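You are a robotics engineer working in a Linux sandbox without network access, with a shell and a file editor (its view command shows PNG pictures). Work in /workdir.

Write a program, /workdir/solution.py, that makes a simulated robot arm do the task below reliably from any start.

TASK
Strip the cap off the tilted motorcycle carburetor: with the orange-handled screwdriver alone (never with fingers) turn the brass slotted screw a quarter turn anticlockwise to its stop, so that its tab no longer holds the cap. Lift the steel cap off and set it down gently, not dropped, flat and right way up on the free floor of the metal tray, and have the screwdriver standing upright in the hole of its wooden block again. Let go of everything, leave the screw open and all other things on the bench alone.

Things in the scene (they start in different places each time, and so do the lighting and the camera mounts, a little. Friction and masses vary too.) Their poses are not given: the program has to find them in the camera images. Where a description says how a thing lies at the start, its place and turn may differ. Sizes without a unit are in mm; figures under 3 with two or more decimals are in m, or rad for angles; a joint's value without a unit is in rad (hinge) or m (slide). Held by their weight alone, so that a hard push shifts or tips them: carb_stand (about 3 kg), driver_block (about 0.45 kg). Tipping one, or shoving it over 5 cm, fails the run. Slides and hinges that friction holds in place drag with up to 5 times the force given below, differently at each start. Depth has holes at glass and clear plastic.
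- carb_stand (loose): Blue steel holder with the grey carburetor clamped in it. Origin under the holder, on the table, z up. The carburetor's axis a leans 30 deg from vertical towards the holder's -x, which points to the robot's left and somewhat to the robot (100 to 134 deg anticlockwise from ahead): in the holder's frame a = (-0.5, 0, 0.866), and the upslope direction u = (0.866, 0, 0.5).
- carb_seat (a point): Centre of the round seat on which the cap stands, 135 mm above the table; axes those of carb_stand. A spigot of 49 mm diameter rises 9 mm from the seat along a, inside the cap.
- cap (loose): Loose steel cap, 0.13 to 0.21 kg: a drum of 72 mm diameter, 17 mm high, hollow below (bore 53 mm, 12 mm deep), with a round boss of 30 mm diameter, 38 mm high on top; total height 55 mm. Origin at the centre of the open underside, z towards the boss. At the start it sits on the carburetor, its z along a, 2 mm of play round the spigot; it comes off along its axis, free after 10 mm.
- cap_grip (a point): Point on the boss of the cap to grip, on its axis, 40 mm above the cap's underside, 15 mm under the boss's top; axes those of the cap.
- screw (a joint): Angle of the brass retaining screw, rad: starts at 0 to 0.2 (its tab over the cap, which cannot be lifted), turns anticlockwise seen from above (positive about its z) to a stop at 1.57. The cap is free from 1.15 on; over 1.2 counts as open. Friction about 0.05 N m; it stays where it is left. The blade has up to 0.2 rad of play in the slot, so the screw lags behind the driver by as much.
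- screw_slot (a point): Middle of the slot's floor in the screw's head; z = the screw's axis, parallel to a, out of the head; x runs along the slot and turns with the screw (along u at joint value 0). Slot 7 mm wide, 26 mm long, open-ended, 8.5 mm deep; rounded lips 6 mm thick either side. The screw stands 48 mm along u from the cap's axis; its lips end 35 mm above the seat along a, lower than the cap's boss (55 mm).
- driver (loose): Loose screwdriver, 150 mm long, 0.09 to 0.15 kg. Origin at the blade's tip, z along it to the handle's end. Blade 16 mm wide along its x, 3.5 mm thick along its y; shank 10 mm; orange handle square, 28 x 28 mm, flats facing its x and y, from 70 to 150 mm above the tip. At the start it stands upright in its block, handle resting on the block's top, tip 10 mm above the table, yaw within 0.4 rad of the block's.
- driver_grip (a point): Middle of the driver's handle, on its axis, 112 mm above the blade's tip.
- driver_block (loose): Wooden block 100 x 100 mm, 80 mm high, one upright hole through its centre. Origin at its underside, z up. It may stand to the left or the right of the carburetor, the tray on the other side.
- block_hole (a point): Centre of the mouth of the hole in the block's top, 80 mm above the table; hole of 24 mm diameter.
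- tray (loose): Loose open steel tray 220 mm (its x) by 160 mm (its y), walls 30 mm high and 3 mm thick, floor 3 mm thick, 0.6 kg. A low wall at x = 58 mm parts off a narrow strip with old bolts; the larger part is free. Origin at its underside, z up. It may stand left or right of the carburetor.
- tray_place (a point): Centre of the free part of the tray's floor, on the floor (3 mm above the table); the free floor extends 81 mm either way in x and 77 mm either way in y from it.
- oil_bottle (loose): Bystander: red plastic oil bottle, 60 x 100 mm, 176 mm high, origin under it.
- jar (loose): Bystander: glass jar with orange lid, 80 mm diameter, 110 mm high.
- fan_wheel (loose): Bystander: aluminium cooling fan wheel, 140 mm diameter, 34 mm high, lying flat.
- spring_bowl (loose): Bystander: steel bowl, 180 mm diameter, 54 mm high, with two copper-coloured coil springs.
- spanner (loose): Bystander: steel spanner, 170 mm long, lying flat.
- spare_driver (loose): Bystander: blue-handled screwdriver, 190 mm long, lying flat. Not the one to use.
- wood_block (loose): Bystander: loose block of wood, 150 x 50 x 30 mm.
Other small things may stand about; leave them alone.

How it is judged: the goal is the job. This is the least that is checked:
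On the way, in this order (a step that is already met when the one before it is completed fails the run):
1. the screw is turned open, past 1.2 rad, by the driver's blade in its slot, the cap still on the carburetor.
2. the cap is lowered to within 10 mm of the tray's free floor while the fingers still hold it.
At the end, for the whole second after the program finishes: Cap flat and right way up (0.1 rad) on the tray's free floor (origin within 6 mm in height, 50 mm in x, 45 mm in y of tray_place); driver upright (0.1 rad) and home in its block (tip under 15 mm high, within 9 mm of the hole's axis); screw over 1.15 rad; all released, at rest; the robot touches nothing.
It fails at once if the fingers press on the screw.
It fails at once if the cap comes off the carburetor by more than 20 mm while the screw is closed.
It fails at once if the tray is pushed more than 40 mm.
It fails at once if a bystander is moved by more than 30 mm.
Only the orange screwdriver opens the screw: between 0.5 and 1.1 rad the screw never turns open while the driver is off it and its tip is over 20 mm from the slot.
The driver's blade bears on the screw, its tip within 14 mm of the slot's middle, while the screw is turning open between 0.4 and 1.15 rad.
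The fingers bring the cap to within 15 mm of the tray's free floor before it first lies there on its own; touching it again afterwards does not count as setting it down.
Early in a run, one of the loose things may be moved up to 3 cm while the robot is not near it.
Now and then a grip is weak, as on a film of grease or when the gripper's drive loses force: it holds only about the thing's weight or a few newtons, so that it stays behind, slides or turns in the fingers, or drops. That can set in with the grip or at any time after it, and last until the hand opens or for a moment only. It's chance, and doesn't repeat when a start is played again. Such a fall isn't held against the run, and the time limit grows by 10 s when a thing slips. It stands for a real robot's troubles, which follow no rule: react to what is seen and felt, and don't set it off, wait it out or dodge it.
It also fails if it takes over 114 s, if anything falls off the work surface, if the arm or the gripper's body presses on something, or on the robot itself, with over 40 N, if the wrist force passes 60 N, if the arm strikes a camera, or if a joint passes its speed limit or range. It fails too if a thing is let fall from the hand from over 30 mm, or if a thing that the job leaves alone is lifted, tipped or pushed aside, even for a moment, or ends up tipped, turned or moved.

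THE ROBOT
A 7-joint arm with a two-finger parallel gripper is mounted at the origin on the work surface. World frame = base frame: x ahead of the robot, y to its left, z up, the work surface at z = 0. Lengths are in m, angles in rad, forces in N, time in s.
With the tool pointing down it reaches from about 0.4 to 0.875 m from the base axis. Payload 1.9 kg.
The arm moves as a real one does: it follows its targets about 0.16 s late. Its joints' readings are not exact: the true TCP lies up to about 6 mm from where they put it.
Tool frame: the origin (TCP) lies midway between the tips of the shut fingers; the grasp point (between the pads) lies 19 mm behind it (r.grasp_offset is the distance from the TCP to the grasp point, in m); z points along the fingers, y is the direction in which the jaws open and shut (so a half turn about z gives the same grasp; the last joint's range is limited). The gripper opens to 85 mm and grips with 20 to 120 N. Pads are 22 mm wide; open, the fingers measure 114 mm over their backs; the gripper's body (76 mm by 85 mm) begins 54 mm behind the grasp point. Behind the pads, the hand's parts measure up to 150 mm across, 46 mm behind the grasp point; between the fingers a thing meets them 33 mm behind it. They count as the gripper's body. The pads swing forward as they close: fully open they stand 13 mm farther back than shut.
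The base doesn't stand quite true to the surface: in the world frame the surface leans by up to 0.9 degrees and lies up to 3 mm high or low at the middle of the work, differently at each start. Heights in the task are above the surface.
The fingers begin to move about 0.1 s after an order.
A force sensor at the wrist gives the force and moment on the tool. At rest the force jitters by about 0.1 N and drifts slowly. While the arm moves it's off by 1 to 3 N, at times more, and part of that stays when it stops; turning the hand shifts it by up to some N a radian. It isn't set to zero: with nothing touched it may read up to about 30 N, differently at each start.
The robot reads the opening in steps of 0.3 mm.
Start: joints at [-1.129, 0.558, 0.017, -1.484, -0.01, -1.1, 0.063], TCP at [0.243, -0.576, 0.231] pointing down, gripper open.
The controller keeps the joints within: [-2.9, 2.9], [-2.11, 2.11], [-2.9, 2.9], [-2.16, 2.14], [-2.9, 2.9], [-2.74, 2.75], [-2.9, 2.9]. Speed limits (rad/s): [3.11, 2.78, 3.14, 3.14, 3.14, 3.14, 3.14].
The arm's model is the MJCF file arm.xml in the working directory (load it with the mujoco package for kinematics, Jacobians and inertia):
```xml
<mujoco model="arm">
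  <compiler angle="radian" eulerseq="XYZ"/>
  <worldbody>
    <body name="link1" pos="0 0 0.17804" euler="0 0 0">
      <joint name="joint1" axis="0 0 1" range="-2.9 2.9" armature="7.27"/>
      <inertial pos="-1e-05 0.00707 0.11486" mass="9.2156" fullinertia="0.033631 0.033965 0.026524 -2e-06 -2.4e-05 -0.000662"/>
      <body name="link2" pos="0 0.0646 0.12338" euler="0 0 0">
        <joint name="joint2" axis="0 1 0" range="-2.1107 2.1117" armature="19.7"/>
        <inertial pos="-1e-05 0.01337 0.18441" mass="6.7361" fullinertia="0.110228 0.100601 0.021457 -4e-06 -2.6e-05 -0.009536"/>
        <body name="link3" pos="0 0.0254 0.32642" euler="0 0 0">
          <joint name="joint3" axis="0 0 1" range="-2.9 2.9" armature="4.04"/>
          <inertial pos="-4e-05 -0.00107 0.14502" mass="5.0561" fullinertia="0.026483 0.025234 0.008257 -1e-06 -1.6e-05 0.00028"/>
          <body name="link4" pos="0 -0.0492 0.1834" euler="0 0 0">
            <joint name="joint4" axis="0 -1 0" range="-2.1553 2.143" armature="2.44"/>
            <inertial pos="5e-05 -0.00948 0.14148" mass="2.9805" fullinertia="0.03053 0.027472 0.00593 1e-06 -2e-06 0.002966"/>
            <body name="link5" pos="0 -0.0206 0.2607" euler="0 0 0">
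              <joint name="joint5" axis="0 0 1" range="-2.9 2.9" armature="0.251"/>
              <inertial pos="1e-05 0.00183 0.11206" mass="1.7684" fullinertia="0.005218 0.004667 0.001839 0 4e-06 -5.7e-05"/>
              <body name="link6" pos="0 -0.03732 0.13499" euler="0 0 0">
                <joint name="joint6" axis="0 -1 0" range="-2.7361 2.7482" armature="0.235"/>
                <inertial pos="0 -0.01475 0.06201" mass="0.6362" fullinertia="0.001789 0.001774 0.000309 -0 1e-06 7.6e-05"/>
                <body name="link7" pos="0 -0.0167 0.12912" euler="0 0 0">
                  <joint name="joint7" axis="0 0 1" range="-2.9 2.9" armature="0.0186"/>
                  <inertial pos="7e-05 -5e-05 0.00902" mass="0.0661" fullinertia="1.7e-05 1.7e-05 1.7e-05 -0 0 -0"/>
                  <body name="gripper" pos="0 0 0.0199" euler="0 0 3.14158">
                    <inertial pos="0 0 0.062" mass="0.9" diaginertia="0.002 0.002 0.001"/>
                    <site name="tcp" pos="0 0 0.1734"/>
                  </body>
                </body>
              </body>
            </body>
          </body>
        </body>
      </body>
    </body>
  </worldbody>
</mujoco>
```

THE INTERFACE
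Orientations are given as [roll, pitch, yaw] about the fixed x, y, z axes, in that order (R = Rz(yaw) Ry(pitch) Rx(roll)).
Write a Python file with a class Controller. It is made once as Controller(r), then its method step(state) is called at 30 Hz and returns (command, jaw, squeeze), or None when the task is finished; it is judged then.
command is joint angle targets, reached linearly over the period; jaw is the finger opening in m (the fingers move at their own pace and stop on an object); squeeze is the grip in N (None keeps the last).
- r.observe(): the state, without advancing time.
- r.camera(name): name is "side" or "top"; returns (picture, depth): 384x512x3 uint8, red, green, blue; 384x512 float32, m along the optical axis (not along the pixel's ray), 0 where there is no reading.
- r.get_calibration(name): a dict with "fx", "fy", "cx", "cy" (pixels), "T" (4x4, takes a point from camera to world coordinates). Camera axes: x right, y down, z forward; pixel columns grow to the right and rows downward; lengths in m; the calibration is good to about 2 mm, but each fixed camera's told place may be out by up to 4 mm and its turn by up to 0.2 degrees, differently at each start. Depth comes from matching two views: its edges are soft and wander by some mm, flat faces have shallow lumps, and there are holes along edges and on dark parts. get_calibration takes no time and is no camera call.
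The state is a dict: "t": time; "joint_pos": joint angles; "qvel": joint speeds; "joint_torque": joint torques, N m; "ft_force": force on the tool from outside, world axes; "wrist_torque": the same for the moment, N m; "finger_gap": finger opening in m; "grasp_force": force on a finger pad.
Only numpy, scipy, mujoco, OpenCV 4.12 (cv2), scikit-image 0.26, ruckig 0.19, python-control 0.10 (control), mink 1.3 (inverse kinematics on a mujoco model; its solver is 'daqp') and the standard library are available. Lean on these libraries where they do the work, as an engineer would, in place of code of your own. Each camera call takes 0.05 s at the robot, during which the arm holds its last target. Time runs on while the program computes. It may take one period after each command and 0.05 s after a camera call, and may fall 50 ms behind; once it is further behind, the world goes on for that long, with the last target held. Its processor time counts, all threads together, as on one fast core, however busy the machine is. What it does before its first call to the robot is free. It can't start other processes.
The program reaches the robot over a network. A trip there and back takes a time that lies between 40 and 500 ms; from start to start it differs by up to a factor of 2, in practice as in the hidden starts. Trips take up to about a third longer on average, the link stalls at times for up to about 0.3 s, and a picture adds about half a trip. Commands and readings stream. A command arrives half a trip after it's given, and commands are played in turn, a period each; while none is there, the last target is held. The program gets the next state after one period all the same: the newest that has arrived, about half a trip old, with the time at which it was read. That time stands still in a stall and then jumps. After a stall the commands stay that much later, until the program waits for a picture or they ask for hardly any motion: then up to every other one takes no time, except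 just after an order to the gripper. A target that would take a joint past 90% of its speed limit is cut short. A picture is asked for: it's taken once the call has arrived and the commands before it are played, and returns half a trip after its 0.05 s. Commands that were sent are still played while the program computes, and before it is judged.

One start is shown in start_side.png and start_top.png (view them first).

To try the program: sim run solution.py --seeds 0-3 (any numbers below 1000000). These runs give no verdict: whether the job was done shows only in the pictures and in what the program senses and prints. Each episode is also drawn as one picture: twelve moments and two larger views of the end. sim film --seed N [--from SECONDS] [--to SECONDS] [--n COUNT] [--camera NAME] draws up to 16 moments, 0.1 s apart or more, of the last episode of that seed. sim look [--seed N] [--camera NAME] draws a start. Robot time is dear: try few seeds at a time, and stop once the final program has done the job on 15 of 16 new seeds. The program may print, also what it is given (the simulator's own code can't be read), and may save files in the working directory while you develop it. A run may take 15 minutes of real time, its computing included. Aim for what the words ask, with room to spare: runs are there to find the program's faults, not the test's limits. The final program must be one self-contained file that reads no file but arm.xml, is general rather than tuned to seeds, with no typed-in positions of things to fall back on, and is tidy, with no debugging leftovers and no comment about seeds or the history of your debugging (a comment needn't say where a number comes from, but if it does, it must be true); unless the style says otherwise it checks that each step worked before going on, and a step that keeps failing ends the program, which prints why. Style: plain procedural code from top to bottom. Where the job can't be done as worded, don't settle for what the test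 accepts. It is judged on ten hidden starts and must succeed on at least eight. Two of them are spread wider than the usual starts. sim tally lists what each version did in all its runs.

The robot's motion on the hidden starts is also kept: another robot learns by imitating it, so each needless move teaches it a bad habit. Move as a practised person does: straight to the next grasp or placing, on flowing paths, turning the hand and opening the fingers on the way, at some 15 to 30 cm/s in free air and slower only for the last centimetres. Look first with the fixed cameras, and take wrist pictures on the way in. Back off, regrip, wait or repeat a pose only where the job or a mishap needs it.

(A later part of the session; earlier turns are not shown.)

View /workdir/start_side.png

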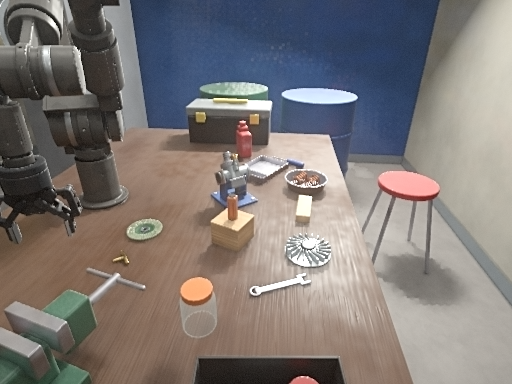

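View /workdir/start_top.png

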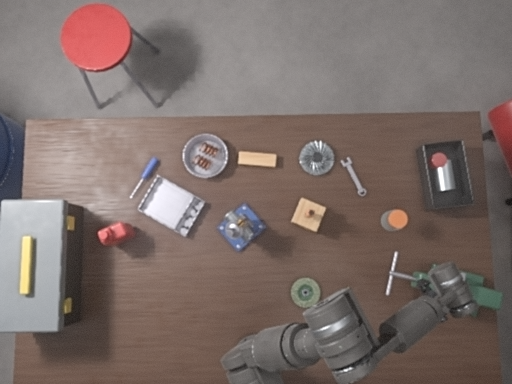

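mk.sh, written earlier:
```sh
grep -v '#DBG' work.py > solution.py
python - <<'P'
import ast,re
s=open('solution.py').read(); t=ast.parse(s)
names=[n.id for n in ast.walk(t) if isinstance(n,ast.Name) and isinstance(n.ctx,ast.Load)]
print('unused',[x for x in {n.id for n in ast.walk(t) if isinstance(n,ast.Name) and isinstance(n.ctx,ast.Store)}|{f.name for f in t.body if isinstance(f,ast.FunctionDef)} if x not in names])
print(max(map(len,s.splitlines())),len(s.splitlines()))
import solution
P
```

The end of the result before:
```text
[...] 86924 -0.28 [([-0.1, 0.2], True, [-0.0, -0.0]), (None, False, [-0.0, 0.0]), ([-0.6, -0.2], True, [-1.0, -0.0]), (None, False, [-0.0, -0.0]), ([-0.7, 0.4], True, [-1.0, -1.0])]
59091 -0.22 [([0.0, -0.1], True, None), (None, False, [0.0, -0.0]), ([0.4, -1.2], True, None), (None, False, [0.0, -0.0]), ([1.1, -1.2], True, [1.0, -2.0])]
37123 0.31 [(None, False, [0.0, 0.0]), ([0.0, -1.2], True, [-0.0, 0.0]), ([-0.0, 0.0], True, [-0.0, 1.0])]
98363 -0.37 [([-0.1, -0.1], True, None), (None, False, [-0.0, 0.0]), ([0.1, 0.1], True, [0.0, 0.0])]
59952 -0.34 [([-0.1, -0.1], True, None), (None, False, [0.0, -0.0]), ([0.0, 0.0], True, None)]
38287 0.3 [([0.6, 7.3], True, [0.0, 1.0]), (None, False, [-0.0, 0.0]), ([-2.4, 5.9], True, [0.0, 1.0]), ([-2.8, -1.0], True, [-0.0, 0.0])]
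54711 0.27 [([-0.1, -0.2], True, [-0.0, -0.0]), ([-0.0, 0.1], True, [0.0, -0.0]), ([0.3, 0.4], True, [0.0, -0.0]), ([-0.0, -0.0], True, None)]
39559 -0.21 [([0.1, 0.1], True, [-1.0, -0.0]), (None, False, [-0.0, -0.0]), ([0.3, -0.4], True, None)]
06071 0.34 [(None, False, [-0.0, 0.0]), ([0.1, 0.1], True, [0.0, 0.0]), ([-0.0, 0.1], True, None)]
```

```bash
cd /workdir && sh mk.sh && sim run solution.py --seeds 34 && sim run solution.py --seeds 36-40; python ends.py 34 36 37 38 39 40; sim tally | tail -1
```

View /workdir/pics/z1.png

```text
unused ['_']
120 999
seed 34: ran (43.53 s, 0.38 s of it while the program computed)
  peaks (forces smoothed over 0.04 s; joint_speed as a share of its limit): {'wrist_N': 16.24, 'joint_speed': 0.56}
  printed:
    The screw is open and the driver is back in its block.
    The cap is in the tray.
seed 34 drawn, picture: /workdir/pics/film_113_34.png
1 run
seed 36: ran (46.53 s, 0.37 s of it while the program computed)
  peaks (forces smoothed over 0.04 s; joint_speed as a share of its limit): {'wrist_N': 39.35, 'joint_speed': 0.45}
  printed:
    The screw is open and the driver is back in its block.
    The cap is in the tray.
seed 37: ran (45.78 s, 0.36 s of it while the program computed)
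  peaks (forces smoothed over 0.04 s; joint_speed as a share of its limit): {'wrist_N': 23.68, 'joint_speed': 0.47}
  printed:
    The screw is open and the driver is back in its block.
    The cap is in the tray.
seed 38: ran (46.39 s, 0.37 s of it while the program computed)
  peaks (forces smoothed over 0.04 s; joint_speed as a share of its limit): {'wrist_N': 27.87, 'joint_speed': 0.45}
  printed:
    The screw is open and the driver is back in its block.
    The cap is in the tray.
seed 39: ran (45.2 s, 0.38 s of it while the program computed)
  peaks (forces smoothed over 0.04 s; joint_speed as a share of its limit): {'wrist_N': 21.52, 'joint_speed': 0.56}
  printed:
    The screw is open and the driver is back in its block.
    The cap is in the tray.
seed 40: ran (48.01 s, 0.4 s of it while the program computed)
  peaks (forces smoothed over 0.04 s; joint_speed as a share of its limit): {'wrist_N': 18.71, 'joint_speed': 0.55}
  printed:
    The screw is open and the driver is back in its block.
    Trying again: the cap does not come off
    The cap is in the tray.
seed 36 drawn, picture: /workdir/pics/film_118_36.png
seed 37 drawn, picture: /workdir/pics/film_118_37.png
seed 38 drawn, picture: /workdir/pics/film_118_38.png
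seed 39 drawn, picture: /workdir/pics/film_118_39.png
seed 40 drawn, picture: /workdir/pics/film_118_40.png
5 run
version 22, solution.py as it stands: 6 runs, on seeds 34,36-40; peak wrist force 39 N, highest fall 1 mm, largest shift of a thing to be left alone 0 mm
```

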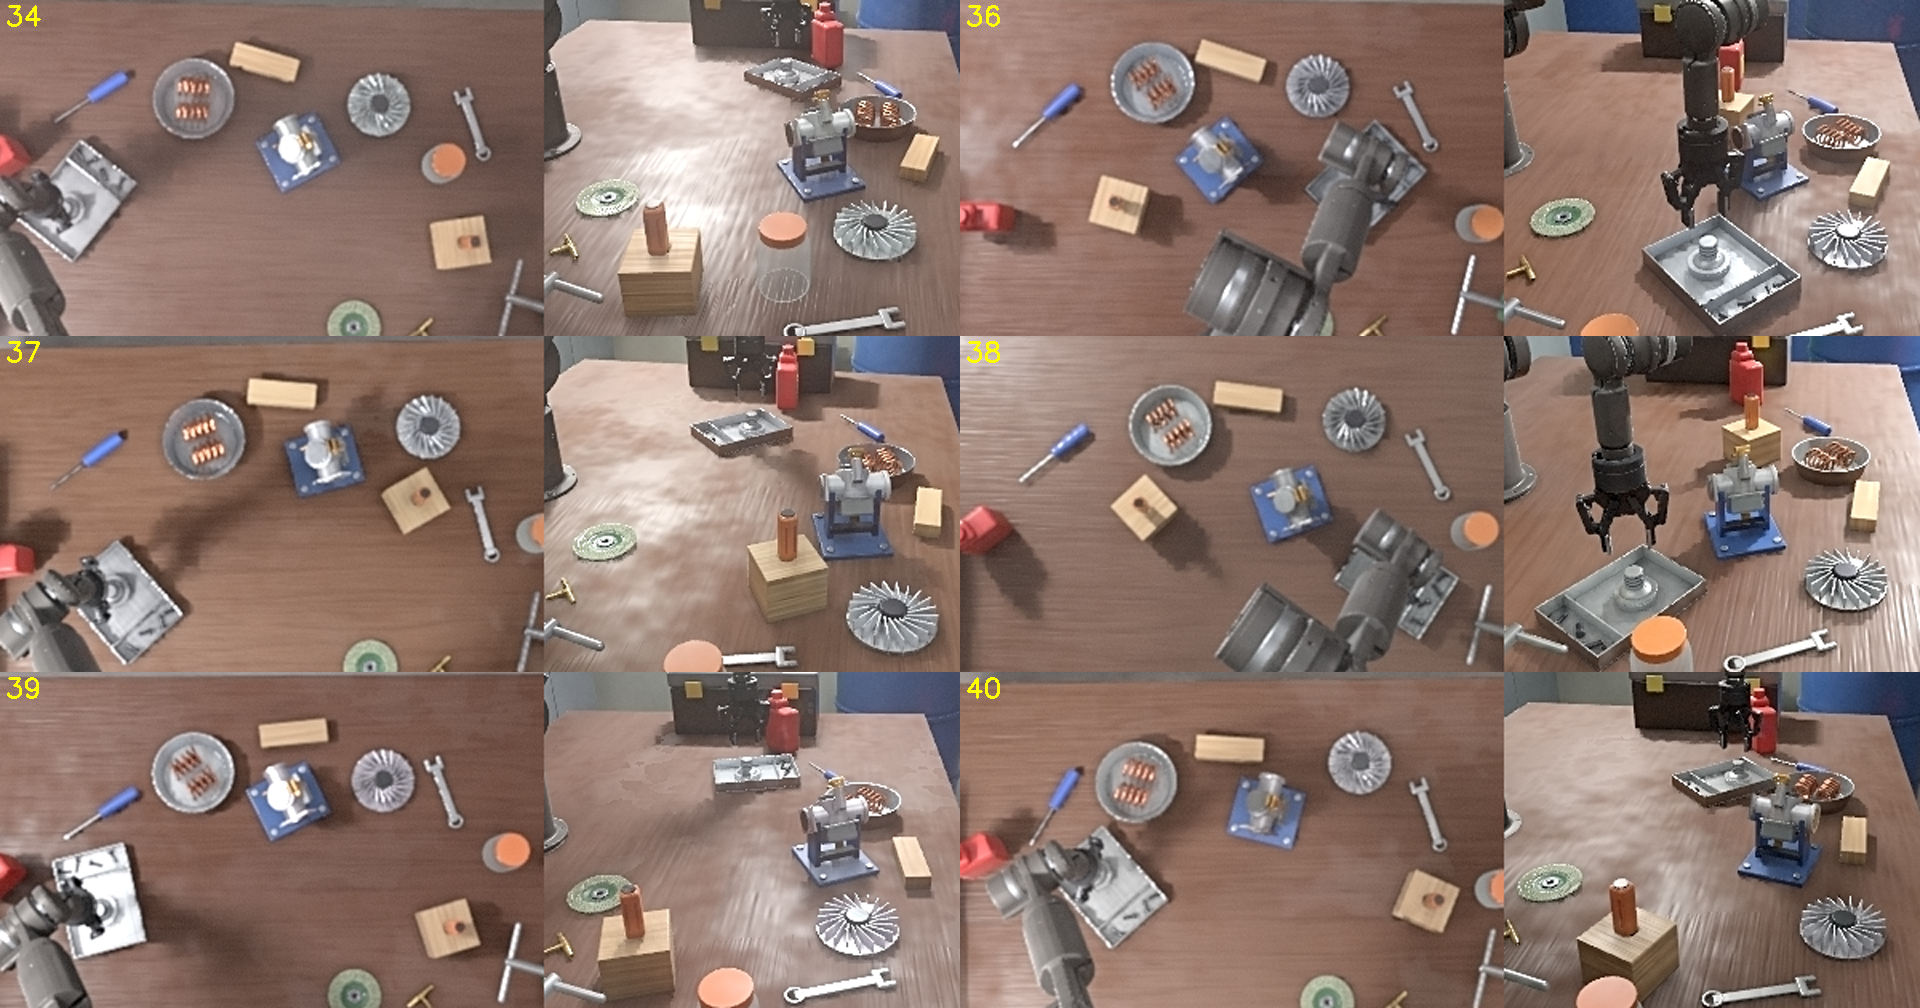

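```bash
cd /workdir && sim run solution.py --seeds 41-46; python ends.py 41 42 43 44 45 46; sim tally | tail -1
```

View /workdir/pics/z1.png

```text
seed 41: ran (45.44 s, 0.37 s of it while the program computed)
  peaks (forces smoothed over 0.04 s; joint_speed as a share of its limit): {'wrist_N': 18.18, 'joint_speed': 0.47}
  printed:
    The screw is open and the driver is back in its block.
    The cap is in the tray.
seed 42: ran (51.54 s, 0.36 s of it while the program computed)
  peaks (forces smoothed over 0.04 s; joint_speed as a share of its limit): {'wrist_N': 25.97, 'joint_speed': 0.49}
  printed:
    The screw is open and the driver is back in its block.
    Trying again: the grip on the cap gave way
    The cap is in the tray.
seed 43: ran (42.93 s, 0.34 s of it while the program computed)
  peaks (forces smoothed over 0.04 s; joint_speed as a share of its limit): {'wrist_N': 18.57, 'joint_speed': 0.55}
  printed:
    The screw is open and the driver is back in its block.
    The cap is in the tray.
seed 44: ran (46.22 s, 0.38 s of it while the program computed)
  peaks (forces smoothed over 0.04 s; joint_speed as a share of its limit): {'wrist_N': 33.27, 'joint_speed': 0.56}
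  printed:
    The screw is open and the driver is back in its block.
    The cap is in the tray.
seed 45: ran (46.74 s, 0.4 s of it while the program computed)
  peaks (forces smoothed over 0.04 s; joint_speed as a share of its limit): {'wrist_N': 34.96, 'joint_speed': 0.37}
  printed:
    The screw is open and the driver is back in its block.
    The cap is in the tray.
seed 46: ran (41.98 s, 0.39 s of it while the program computed)
  peaks (forces smoothed over 0.04 s; joint_speed as a share of its limit): {'wrist_N': 14.3, 'joint_speed': 0.53}
  printed:
    The screw is open and the driver is back in its block.
    The cap is in the tray.
seed 41 drawn, picture: /workdir/pics/film_124_41.png
seed 42 drawn, picture: /workdir/pics/film_124_42.png
seed 43 drawn, picture: /workdir/pics/film_124_43.png
seed 44 drawn, picture: /workdir/pics/film_124_44.png
seed 45 drawn, picture: /workdir/pics/film_124_45.png
seed 46 drawn, picture: /workdir/pics/film_124_46.png
6 run
version 22, solution.py as it stands: 12 runs, on seeds 34,36-46; peak wrist force 39 N, highest fall 1 mm, largest shift of a thing to be left alone 0 mm
```

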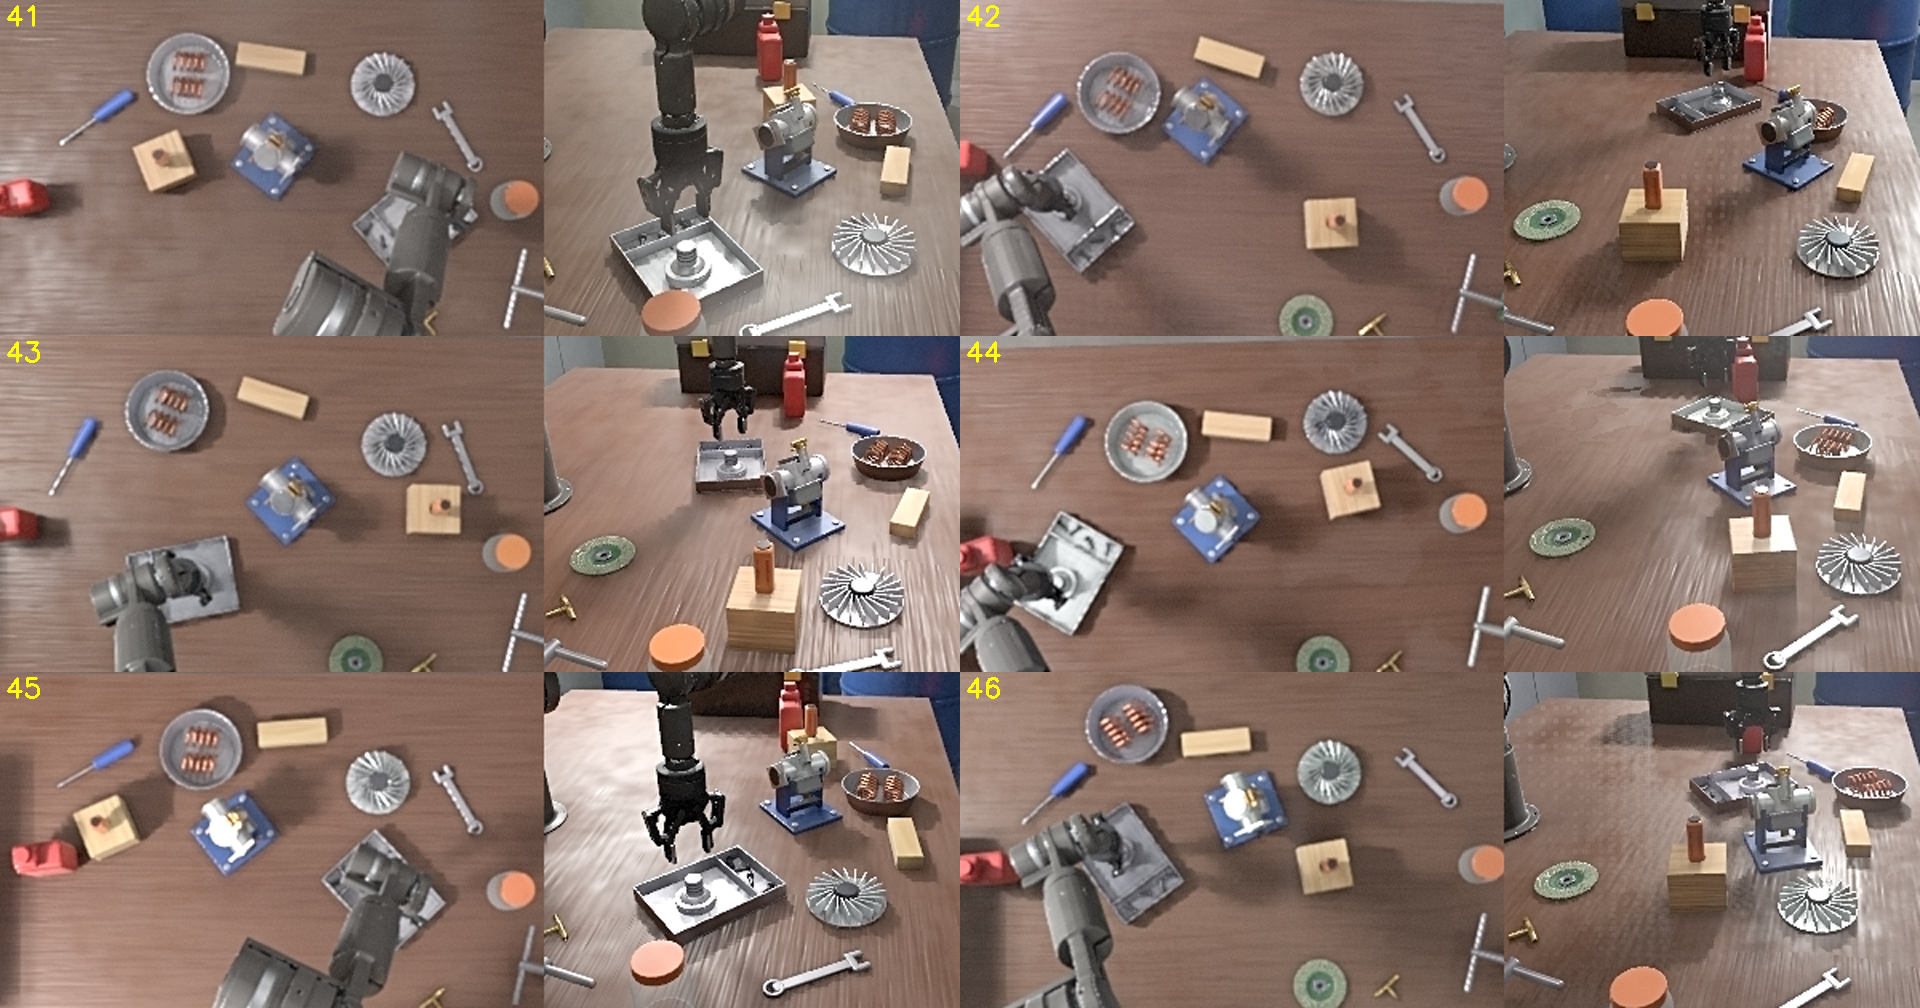

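```bash
cd /workdir && sim run solution.py --seeds 47-51; python ends.py 47 48 49 50 51; sim tally | tail -1
```

View /workdir/pics/z1.png

```text
seed 47: stopped at 124.01 s: out of time (124.01 s, 1.0 s of it while the program computed)
  peaks (forces smoothed over 0.04 s; joint_speed as a share of its limit): {'wrist_N': 22.57, 'joint_speed': 0.56}
  printed:
    Trying again: the screw stands at 0.1 rad
    Trying again: the screw stands at 1.2 rad
seed 48: ran (47.38 s, 0.38 s of it while the program computed)
  peaks (forces smoothed over 0.04 s; joint_speed as a share of its limit): {'wrist_N': 24.82, 'joint_speed': 0.48}
  printed:
    The screw is open and the driver is back in its block.
    The cap is in the tray.
seed 49: stopped at 10.04 s: the force at the wrist passed 60 N (10.04 s, 0.26 s of it while the program computed)
  peaks (forces smoothed over 0.04 s; joint_speed as a share of its limit): {'wrist_N': 67.07, 'joint_speed': 0.22}
  printed:
    Trying again: the grip on the driver gave way
seed 50: ran (48.5 s, 0.42 s of it while the program computed)
  peaks (forces smoothed over 0.04 s; joint_speed as a share of its limit): {'wrist_N': 30.87, 'joint_speed': 0.37}
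  printed:
    The screw is open and the driver is back in its block.
    The cap is in the tray.
seed 51: ran (72.14 s, 0.58 s of it while the program computed)
  peaks (forces smoothed over 0.04 s; joint_speed as a share of its limit): {'wrist_N': 27.41, 'joint_speed': 0.42}
  printed:
    Trying again: the grip on the driver gave way
    The screw is open and the driver is back in its block.
    The cap is in the tray.
seed 47 drawn, picture: /workdir/pics/film_129_47.png
seed 48 drawn, picture: /workdir/pics/film_129_48.png
seed 49 drawn, picture: /workdir/pics/film_129_49.png
seed 50 drawn, picture: /workdir/pics/film_129_50.png
seed 51 drawn, picture: /workdir/pics/film_129_51.png
5 run
version 22, solution.py as it stands: 17 runs, on seeds 34,36-51; peak wrist force 67 N, highest fall 2 mm, largest shift of a thing to be left alone 0 mm
```

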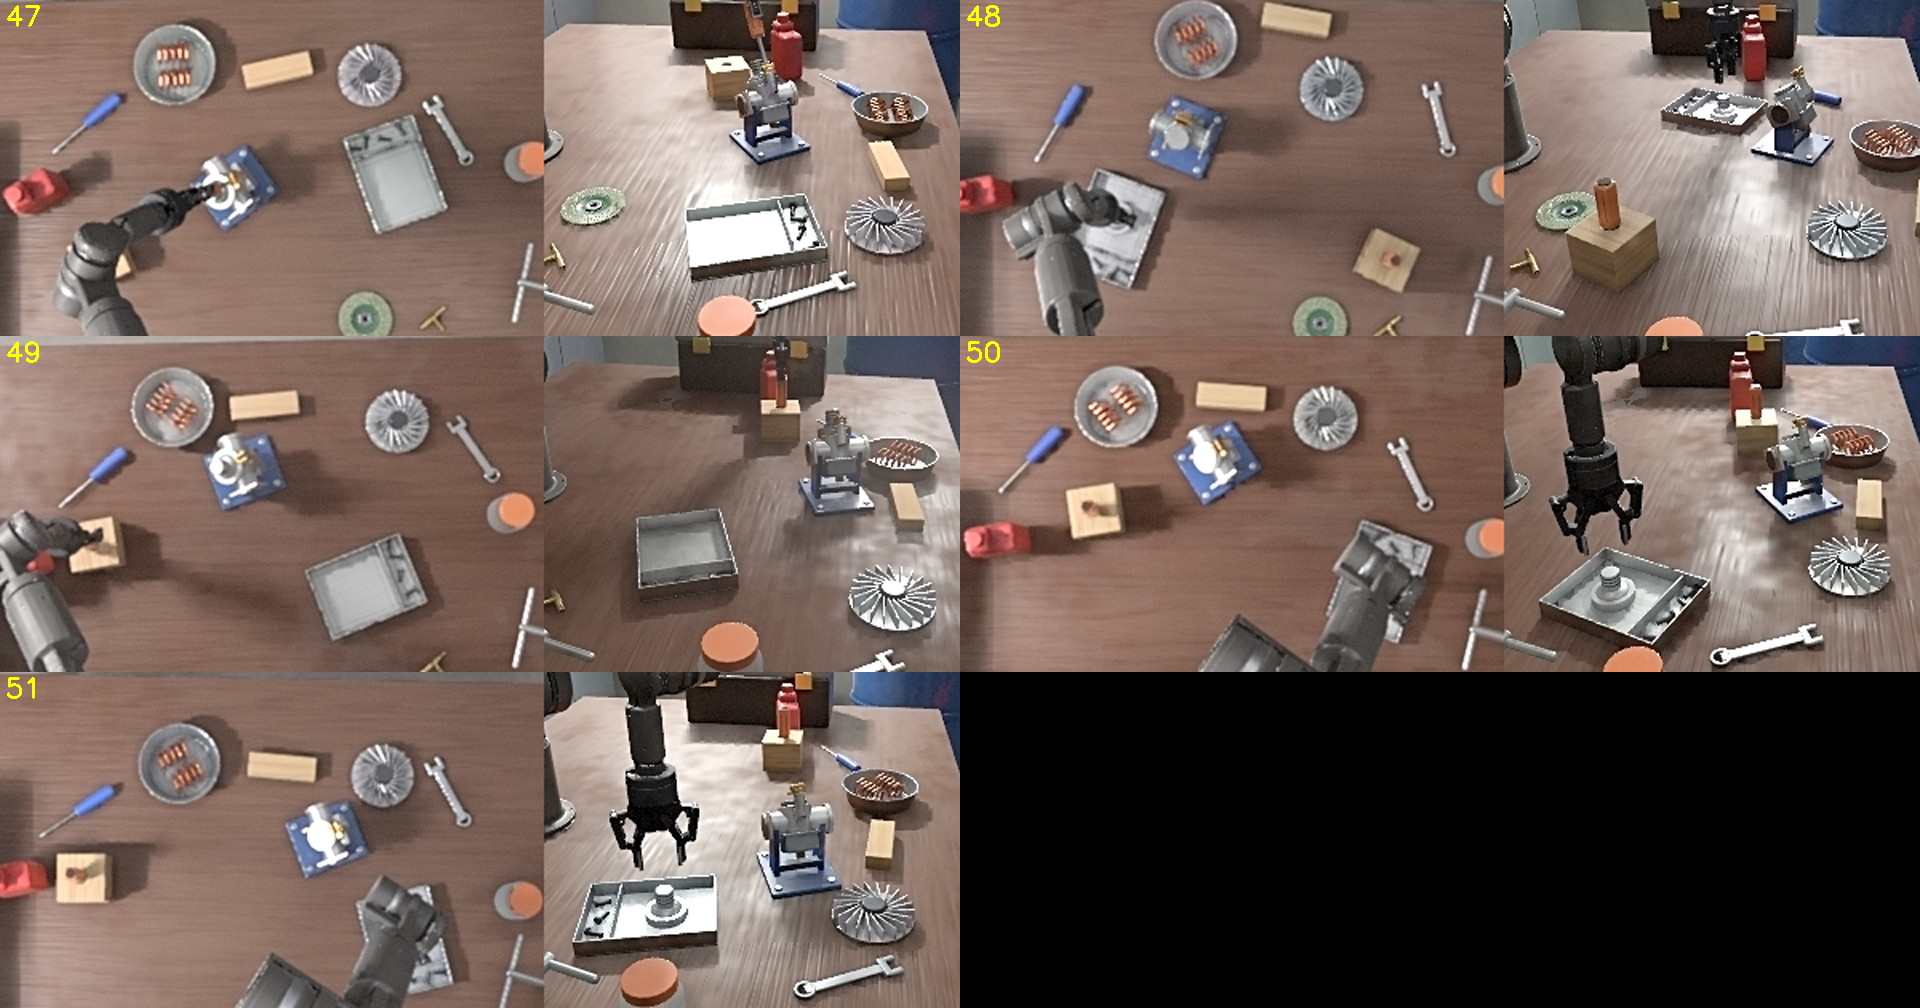

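```bash
cd /workdir && sim film --seed 49 --from 8 --to 10.1 --n 12 --camera side; cp pics/film_129_47.png pics/keep47.png; cat > hook.py <<'E'

_ret=return_driver; _t=[0]
_turn=turn_screw
def turn_screw():
    _t[0]+=1
    yield from _turn()
def return_driver():
    yield from _ret()
    if _t[0]>=2 or scene.screw>1.5:
        print('screw',scene.screw); raise Stop('test')
E
cat work.py hook.py logger.py > dev.py; sim run dev.py --seeds 47
```

```text
picture: /workdir/pics/part_3_49.png
seed 47: ran (35.68 s, 0.42 s of it while the program computed)
  peaks (forces smoothed over 0.04 s; joint_speed as a share of its limit): {'wrist_N': 18.76, 'joint_speed': 0.56}
  printed:
    log data/run_67605.pk
    [ 0.546  0.12  -1.15 ] [0.403 0.373 0.4  ] [ 0.565 -0.266  0.313]
    handle moved [-1.4 -0.4] hand [6.1 2.8]
    c1 [7.  0.8] 0.13
    gap 0.027248
    blob 56 697
    stand [ 0.1 -0.5 -7.1]
    block [-0.3  0.3 -2.2]
    tray [-0.2  0.5 -0.5]
    shift [-0.1 -7.8 -0. ]
    contact [-0.1 -0.1  0.4] [-0.2  0.7  0. ]
    turn 2.0 1.89 0.2 0.08
    stand [-0.1 -3.6 78.2]
    block [ 0.9 -0.7 -9.1]
    tray [ 0.1 -0.3 -5.1]
    slot 1.5 0.33 0.01 0.33
    home vs pick [0.4 2.1 0. ]
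    hole None [ 0.  0. -0.]
    home [-0.2  0.3  0.2]
    screw 1.57
    Stopped: test
seed 47 drawn, picture: /workdir/pics/film_130_47.png
1 run
```

View /workdir/pics/keep47.png

View /workdir/pics/part_3_49.png

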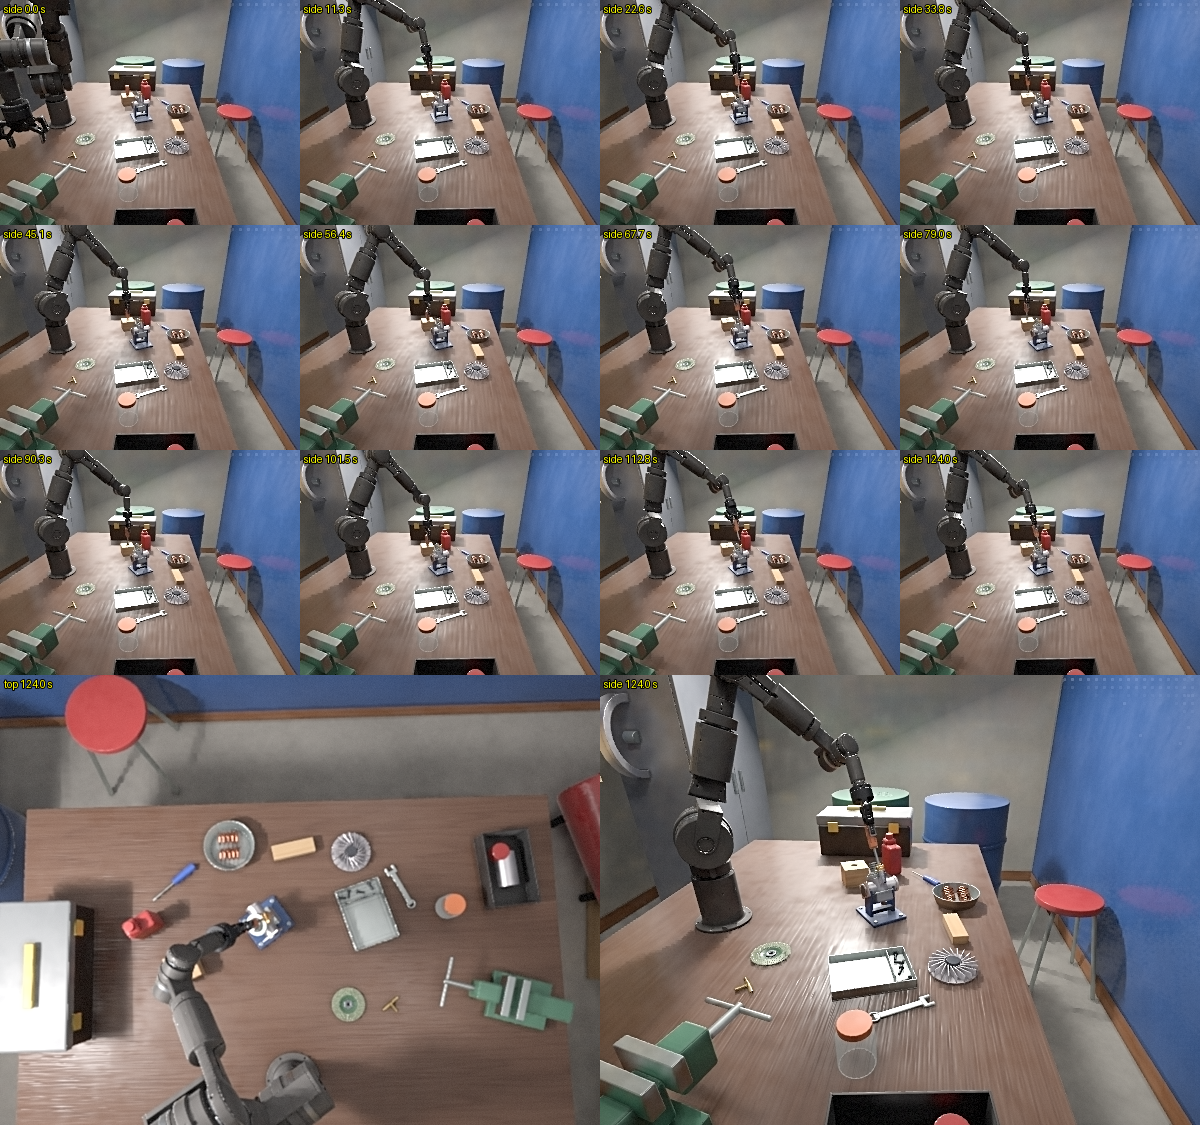

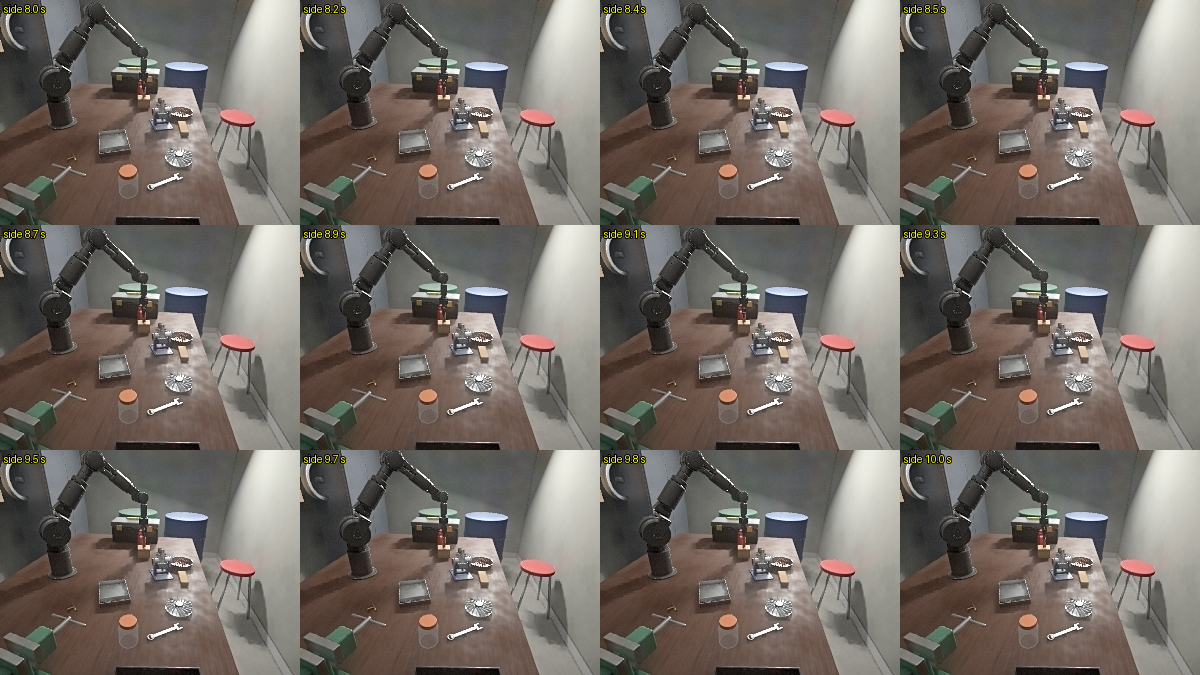

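```bash
cd /workdir && python - <<'E'
from ed import *
between("def return_driver():","    yield from release(0.06)",'''def creep_home():
    """The driver may hang lower by any amount: feel the whole way down. Gives the point of contact, or None."""
    yield from settle(0.002)
    tare()
    return (yield from press(-scene.up, (reached() - scene.pick.home) @ scene.up - 0.002))


def lower_driver(home, rot):
    """With the blade in the hole, set the handle on the block. Gives the point of contact, or None."""
    up, slipped = scene.up, bot.slipped
    doubt = 0.012 if slipped else 0.002
    if not (yield from move((home + (doubt + 0.005) * up, rot, 0.05 if slipped else NEAR),
                            (home + doubt * up, rot, 0.02), unless=lambda: empty() or bot.slipped != slipped)):
        return None if empty() else (yield from creep_home())
    tare()
    # A weak grip would slide on down the handle without the block being felt.
    return (yield from press(-up, doubt + (-0.002 if weak() else 0.01), CREEP if slipped else GENTLE))


def return_driver():
    """Put the driver back in its block, however it now sits in the hand."""
    away, contact = aimed() - scene.pick.home, None
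    if not empty() and np.linalg.norm(across(away, scene.up)) < 0.01 and away @ scene.up < 0.05:
        contact = yield from creep_home()
    elif not empty() and (pose := (yield from enter_hole())) is not None:
        contact = yield from lower_driver(*pose)
    print('home', None if contact is None else np.round((contact - scene.pick.home) * 1000, 1), np.round(away * 1000))  #DBG
''')
rep('''    if not scene.pick:
        scene.block_offset, scene.offset = offset, np.r_[offset, 0.0]
''','''    if scene.pick:  # the driver may have been left off the hole's centre
        scene.block_offset = (scene.block_offset + offset) / 2
    else:
        scene.block_offset, scene.offset = offset, np.r_[offset, 0.0]
''')
rep('''    if empty():
        raise Mishap("the driver has left the hand")
    return contact''','''    if bot.slipped:
        raise Mishap("the grip on the driver gave way over the screw")
    return contact''')
rep('''    yield from move((goal + 0.017 * axis, rot, NEAR), (goal + 0.0125 * axis, rot, 0.03))
    if again:
        yield from wait(0.6)
    tare()
    contact = yield from press(-axis, 0.0125 + depth, yielding=True)
''','''    yield from move((goal + 0.017 * axis, rot, NEAR), (goal + 0.0125 * axis, rot, 0.03), unless=lambda: bot.slipped)
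    if again:
        yield from wait(0.6)
    tare()
    contact = None if bot.slipped else (yield from press(-axis, 0.0125 + depth, yielding=True))
''')
save()
E
sed -n '/^def lower_blade/,/^def insert_blade/p;/^def enter_hole/,/^def open_screw/p' work.py
```

```text
def lower_blade(goal, rot, depth):
    """From over the lips, creep down on `goal` to `depth` below it; gives the point of contact, or None."""
    axis = -rot[:, 2]
    again = (aimed() - goal) @ axis < 0.02
    if again:
        turn_back(axis)
        yield from move((aimed() + axis * ((goal - aimed()) @ axis + 0.02), rot, 0.03))
    yield from move((goal + 0.017 * axis, rot, NEAR), (goal + 0.0125 * axis, rot, 0.03), unless=lambda: bot.slipped)
    if again:
        yield from wait(0.6)
    tare()
    contact = None if bot.slipped else (yield from press(-axis, 0.0125 + depth, yielding=True))
    print('contact', None if contact is None else np.round((contact - goal) @ rot * 1000, 1), np.round(side_force() @ rot, 1))  #DBG
    if bot.slipped:
        raise Mishap("the grip on the driver gave way over the screw")
    return contact


def insert_blade():
def enter_hole():
    """Carry the driver over the block and start the blade in the hole. Gives the pose at home."""
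    up, rot, axis = scene.up, scene.pick.rot, -bot.rot[:, 2]
    hover = scene.pick.home + (0.18 if bot.slipped else 0.095) * up
    legs = []
    if np.linalg.norm(aimed() - slot_pose()[0]) < 0.05:
        clear = aimed() + 0.05 * axis
        turn_back(axis)
        legs = [(aimed() + 0.012 * axis, bot.rot, 0.03), (clear, bot.rot, 0.15),
                (hover + up * ((clear - hover) @ up - 0.03), rot, FAST)]
    known = bot.slipped
    if not (yield from move(*legs, (hover, rot, FAST), unless=lambda: empty() or bot.slipped != known)):
        return None if empty() else (yield from enter_hole())
    top = look("top")
    follow_things(top)
    angle = screw_angle(top)
    if angle is not None:
        scene.screw = SCREW_STOP if angle > 1.3 else max(angle, SCREW_START)
    home = on_table(scene.block[:2] - scene.block_offset, TIP_AT_HOME) if scene.block_fresh else scene.pick.home
    # The pads centre the driver, so across them the offset found at the screw counts as well.
    home = home + rot[:, 1] * ((np.r_[scene.block_offset, 0.0] - scene.offset) @ rot[:, 1]) / 2
    print('home vs pick', np.round((home - scene.pick.home) @ rot * 1000, 1))  #DBG
    mouth = home + (BLOCK.height - TIP_AT_HOME) * up
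    x, y = rot[:, 0] * np.sign(rot[:2, 0] @ home[:2]), rot[:, 1]
    steps = [0 * x, -0.006 * x, 0.006 * x, 0.008 * y, -0.008 * y, -0.012 * x, 0.012 * x]
    above, below, measured = 0.003, 0.003, False
    while steps:
        if bot.slipped and not measured:
            yield from move((home + 0.18 * up, rot, 0.2))
            yield from settle()
            seen = None if empty() else driver_in_hand(look("side"), aimed() + np.r_[scene.side_offset, 0.0], rot)
            if seen is not None:
                bot.tool, rot = bot.tool + seen[0], turn(y, -seen[1]) @ rot
                steps = [0 * x] + [step for step in steps if step.any()]
            above, below, measured = 0.011, 0.011, True
        goal = mouth + steps.pop(0)
        yield from move((goal + (above + 0.006) * up, rot, NEAR), (goal + above * up, rot, 0.03))
        if bot.slipped:
            yield from settle(0.002)
        tare()
        # The limit is low because a weakly held driver pushes with little more than its weight.
        contact = yield from press(-up, above + below, limit=1.7, yielding=True)
        print('hole', None if contact is None else np.round((contact - mouth) * 1000, 1), np.round(side_force(), 1))  #DBG
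        if empty():
            return None
        if contact is None:
            return home + across(aimed() - home, up), rot
        height = (contact - mouth) @ up
        above, below, bot.slipped = height + 0.003, 0.003 - height, True
        yield from move((aimed() + 0.008 * up, rot, 0.03))
    raise Stop("the blade does not find the hole in the block")


def creep_home():
    """The driver may hang lower by any amount: feel the whole way down. Gives the point of contact, or None."""
    yield from settle(0.002)
    tare()
    return (yield from press(-scene.up, (reached() - scene.pick.home) @ scene.up - 0.002))


def lower_driver(home, rot):
    """With the blade in the hole, set the handle on the block. Gives the point of contact, or None."""
    up, slipped = scene.up, bot.slipped
    doubt = 0.012 if slipped else 0.002
    if not (yield from move((home + (doubt + 0.005) * up, rot, 0.05 if slipped else NEAR),
                            (home + doubt * up, rot, 0.02), unless=lambda: empty() or bot.slipped != slipped)):
        return None if empty() else (yield from creep_home())
    tare()
    # A weak grip would slide on down the handle without the block being felt.
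    return (yield from press(-up, doubt + (-0.002 if weak() else 0.01), CREEP if slipped else GENTLE))


def return_driver():
    """Put the driver back in its block, however it now sits in the hand."""
    away, contact = aimed() - scene.pick.home, None
    if not empty() and np.linalg.norm(across(away, scene.up)) < 0.01 and away @ scene.up < 0.05:
        contact = yield from creep_home()
    elif not empty() and (pose := (yield from enter_hole())) is not None:
        contact = yield from lower_driver(*pose)
    print('home', None if contact is None else np.round((contact - scene.pick.home) * 1000, 1), np.round(away * 1000))  #DBG
    yield from release(0.06)
    if contact is None and scene.screw == SCREW_STOP:
        yield from move((aimed() - 0.075 * bot.rot[:, 2], bot.rot, 0.2))
        yield from wait(0.2)
        if standing_handle(look("side"), scene.block[:2]) is None:
            raise Stop("the driver has fallen")


def open_screw():
```

```bash
cd /workdir && python - <<'E'
from ed import *
rep("""    if bot.slipped:
        raise Mishap("the grip on the driver gave way over""","""    if bot.slipped and (contact is None or abs((contact - goal) @ axis) > 0.004):
        raise Mishap("the grip on the driver gave way over""")
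rep("@ scene.up - 0.002))","@ scene.up - 0.004))")
rep("(-0.002 if weak() else 0.01)","(-0.004 if weak() else 0.01)")
save()
E
cat > hook.py <<'E'

_c=carry_to_screw; _k=[0]
def carry_to_screw():
    _k[0]+=1; n=0
    for _ in _c():
        n+=1
        if _k[0]==1: bot.jaw=.0295 if 6<n<17 else 0
        yield
    if _k[0]==2: bot.slipped=True
E
cat work.py hook.py logger.py > dev.py; sim run dev.py --seeds 49 | tee o.txt; python pk.py $(grep -o 'run_[0-9]*' o.txt | cut -c5-) | head -40
```

```text
seed 49: stopped at 134.01 s: out of time (134.01 s, 1.61 s of it while the program computed)
  peaks (forces smoothed over 0.04 s; joint_speed as a share of its limit): {'wrist_N': 33.42, 'joint_speed': 0.28}
  printed:
    log data/run_28403.pk
    [ 0.674  0.063 -1.238] [0.514 0.387 0.16 ] [ 0.414 -0.199 -1.21 ]
    handle moved [-0.6  1.6] hand [ 6.1 -0.7]
    c1 [8.1 0.7] 0.14
    gap 0.027248
    WEAK 9.1833 0.0
    Trying again: the grip on the driver gave way
    stand [-0.   0.1  2.6]
    block [ 0.3 -0.3 -3.8]
    tray [ 0.5  0.  -1.3]
    slot -0.1 0.31 0.27 0.05
    home vs pick [ 0.2  0.4 -0. ]
    in hand 0.68 [ 0.  0. 38.] 0.0
    hole None [ 0. -0. -0.]
    home [ 0.5 -0.5  2.2] [ -0.  -2. 111.]
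    handle moved [1.2 2. ] hand [4.1 0.7]
    c1 [4.6 0.4] 0.14
    gap 0.027248
    blob 48 646
    stand [-0.3 -0.4  3.1]
    block None
    tray [-0.2 -0.1  1.7]
    shift [ 4.4 -0.4 -0. ]
    contact None [0. 0. 0.]
    Trying again: the grip on the driver gave way over the screw
    stand [ 0.1  0.3 -3.2]
    block [-0.5 -0.4  0.5]
    tray [ 0.2 -0.1 -3.3]
    slot -0.1 0.31 0.27 0.05
    home vs pick [-2.3 -1.4 -0. ]
    in hand 0.61 [2. 0. 0.] 0.0
    hole [-0.1  0.2 -0.4] [-0.2 -0.2 -0. ]
    hole [-5.7 -1.2 -0.1] [-0.2 -0.1 -0. ]
    hole None [0. 0. 0.]
    home [3.5 1.9 0.3] [ 162. -317.  199.]
    handle moved [-0.5  3.6] hand [5.9 2.1]
    c1 [7.7 0.7] 0.14
    gap 0.027248
    WEAK 62.3083 13.114333748817444
    Trying again: the grip on the driver gave way
    stand [0.1 0.1 0.1]
    block [-0.3  0.4  7.2]
    tray [0.  0.1 0.2]
    slot -0.1 0.31 0.26 0.05
    home vs pick [ 0.4 -2.   0. ]
    in hand 0.77 [-2.  0. -2.] 0.0
    hole None [ 0.1 -0.1 -0. ]
    home [-0.   2.1  4.7] [ 166. -318.  197.]
    handle moved [-0.2  2.5] hand [7.9 1. ]
    c1 [9.1 0.9] 0.14
    gap 0.027248
    blob 50 755
    stand [-0.2 -0.5 -1.4]
    block None
    tray [-0.1  0.1  2.3]
    shift [10.1  0.9 -0. ]
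    WEAK 88.4 21.09724760055542
    contact [-0.1  0.  -4.9] [-0.9  2.6 -0. ]
    Trying again: the grip on the driver gave way over the screw
    stand [0.  0.4 0.8]
    block [ 0.1 -0.1 -3.4]
    tray [ 0.2 -0.1 -2.5]
    slot -0.1 0.31 0.27 0.05
    home vs pick [ 1.1 -3.8 -0. ]
    in hand 0.72 [-6.  0.  6.] 0.0
    hole None [ 0. -0. -0.]
    home [ 0.6  3.8 -2.6] [ 169. -324.  166.]
    handle moved [-1.9  7.8] hand [6.3 0.9]
    c1 [8.5 0.1] 0.14
    gap 0.027248
    blob 50 764
    stand [-0.1 -0.4  0.1]
    block None
    tray [-0.4  0.1  1.9]
    shift [11.2  0.6 -0. ]
    contact [ 0.1 -0.  -2.4] [-0.2  1.7  0. ]
    turn 1.91 1.83 -0.15 0.08
    stand [1.8 0.1 5.7]
    block [0.1 0.3 3.5]
    tray [ 0.4 -0.2  0.2]
    slot 1.5 0.35 0.07 0.35
    home vs pick [ 0.3 -4.7  0. ]
seed 49 drawn, picture: /workdir/pics/film_131_49.png
1 run
28403
      0.0  5.3 F  1.9 qv 0.69 open_screw/pick_driver/move
      5.3  0.1 F  1.9 qv 0.51 open_screw/pick_driver/wait
      5.4  2.5 F  2.2 qv 0.40 open_screw/pick_driver
      7.9  0.0 F  2.1 qv 0.05 open_screw/pick_driver/wait
      8.0  0.4 F  1.9 qv 0.05 open_screw/pick_driver/grip
      8.4  1.0 F 17.0 qv 0.24 open_screw/carry_to_screw
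      9.4  3.5 F  2.5 qv 0.40 open_screw/return_driver/enter_hole/move
     13.0  0.3 F  2.0 qv 0.13 open_screw/return_driver/enter_hole/settle
     13.3  6.0 F  1.9 qv 0.04 open_screw/return_driver/enter_hole/press
     19.4  1.3 F  2.1 qv 0.10 open_screw/return_driver/lower_driver/move
     20.7  3.1 F  1.9 qv 0.06 open_screw/return_driver/lower_driver/press
     23.9  0.5 F 13.4 qv 0.01 open_screw/return_driver/release
     24.3  1.1 F  1.8 qv 0.32 open_screw/pick_driver/move
     25.5  0.1 F  1.4 qv 0.07 open_screw/pick_driver/wait
     25.6  2.5 F  1.3 qv 0.19 open_screw/pick_driver
     28.1  0.1 F  1.2 qv 0.05 open_screw/pick_driver/wait
     28.3  0.4 F  1.7 qv 0.05 open_screw/pick_driver/grip
     28.7  3.3 F  8.7 qv 0.88 open_screw/carry_to_screw
     32.0  0.7 F  1.5 qv 0.12 open_screw/insert_blade/lower_blade/move/brake
     32.8  5.9 F  3.0 qv 0.87 open_screw/return_driver/enter_hole/move
     38.7  0.2 F  1.9 qv 0.13 open_screw/return_driver/enter_hole/settle
     39.0  3.3 F  1.9 qv 0.04 open_screw/return_driver/enter_hole/press
     42.3  1.3 F 10.2 qv 0.09 open_screw/return_driver/enter_hole/move
     43.7  0.6 F  2.0 qv 0.07 open_screw/return_driver/enter_hole/settle
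     44.3  1.1 F  1.8 qv 0.01 open_screw/return_driver/enter_hole/press
     45.4  1.4 F 10.7 qv 0.12 open_screw/return_driver/enter_hole/move
     46.8  0.3 F  2.0 qv 0.07 open_screw/return_driver/enter_hole/settle
     47.2  2.0 F  1.9 qv 0.03 open_screw/return_driver/enter_hole/press
     49.2  1.5 F  1.9 qv 0.10 open_screw/return_driver/lower_driver/move
     50.8  3.8 F  1.7 qv 0.07 open_screw/return_driver/lower_driver/press
     54.6  0.5 F 16.0 qv 0.03 open_screw/return_driver/release
     55.2  1.0 F  2.0 qv 0.31 open_screw/pick_driver/move
     56.2  0.1 F  1.4 qv 0.27 open_screw/pick_driver/wait
     56.4  2.5 F  1.6 qv 0.20 open_screw/pick_driver
     58.9  0.1 F  1.3 qv 0.05 open_screw/pick_driver/wait
     59.0  0.4 F  1.3 qv 0.05 open_screw/pick_driver/grip
     59.4  3.1 F 11.0 qv 0.86 open_screw/carry_to_screw
     62.5  6.0 F  2.6 qv 0.87 open_screw/return_driver/enter_hole/move
     68.6  0.2 F  1.9 qv 0.11 open_screw/return_driver/enter_hole/settle
```

```bash
cd /workdir && cat > hook.py <<'E'

_c=carry_to_screw
def carry_to_screw():
    n=0
    for _ in _c():
        n+=1; bot.jaw=.0295 if 0<n else 0
        yield
_r=return_driver
def return_driver():
    n=0
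    for _ in _r():
        n+=1
        if n==3: bot.jaw=0
        yield
    yield from pick_driver(); raise Stop('test')
E
cat work.py hook.py logger.py > dev.py; sim run dev.py --seeds 49 | tee o.txt; python pk.py $(grep -o 'run_[0-9]*' o.txt | cut -c5-) | tail -12
```

```text
seed 49: ran (16.26 s, 0.28 s of it while the program computed)
  peaks (forces smoothed over 0.04 s; joint_speed as a share of its limit): {'wrist_N': 13.12, 'joint_speed': 0.22}
  printed:
    log data/run_28403.pk
    [ 0.674  0.063 -1.238] [0.514 0.387 0.16 ] [ 0.414 -0.199 -1.21 ]
    handle moved [0.4 4.2] hand [3.8 0.5]
    c1 [4.7 0.1] 0.14
    gap 0.027248
    WEAK 8.8417 0.0
    Trying again: the grip on the driver gave way
    home [ 0.8  0.6 37.2] [-0. -1. 36.]
    handle moved [-1.3  4.7] hand [10.4  3.1]
    c1 [13.1  1.4] 0.14
    gap 0.027248
    Stopped: test
seed 49 drawn, picture: /workdir/pics/film_132_49.png
1 run
      5.3  0.1 F  2.1 qv 0.52 open_screw/pick_driver/wait
      5.5  2.4 F  2.3 qv 0.39 open_screw/pick_driver
      7.9  0.0 F  1.6 qv 0.05 open_screw/pick_driver/wait
      8.0  0.4 F  1.4 qv 0.05 open_screw/pick_driver/grip
      8.4  0.6 F 13.3 qv 0.05 open_screw/carry_to_screw
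      9.1  1.2 F  6.1 qv 0.18 open_screw/return_driver
     10.2  1.2 F  1.5 qv 0.32 open_screw/return_driver/pick_driver/move
     11.4  0.1 F  1.7 qv 0.18 open_screw/return_driver/pick_driver/wait
     11.5  2.6 F  1.7 qv 0.21 open_screw/return_driver/pick_driver
     14.1  0.1 F  1.3 qv 0.05 open_screw/return_driver/pick_driver/wait
     14.2  0.4 F  1.3 qv 0.05 open_screw/return_driver/pick_driver/grip
     14.7  0.0 F  7.9 qv 0.04
```

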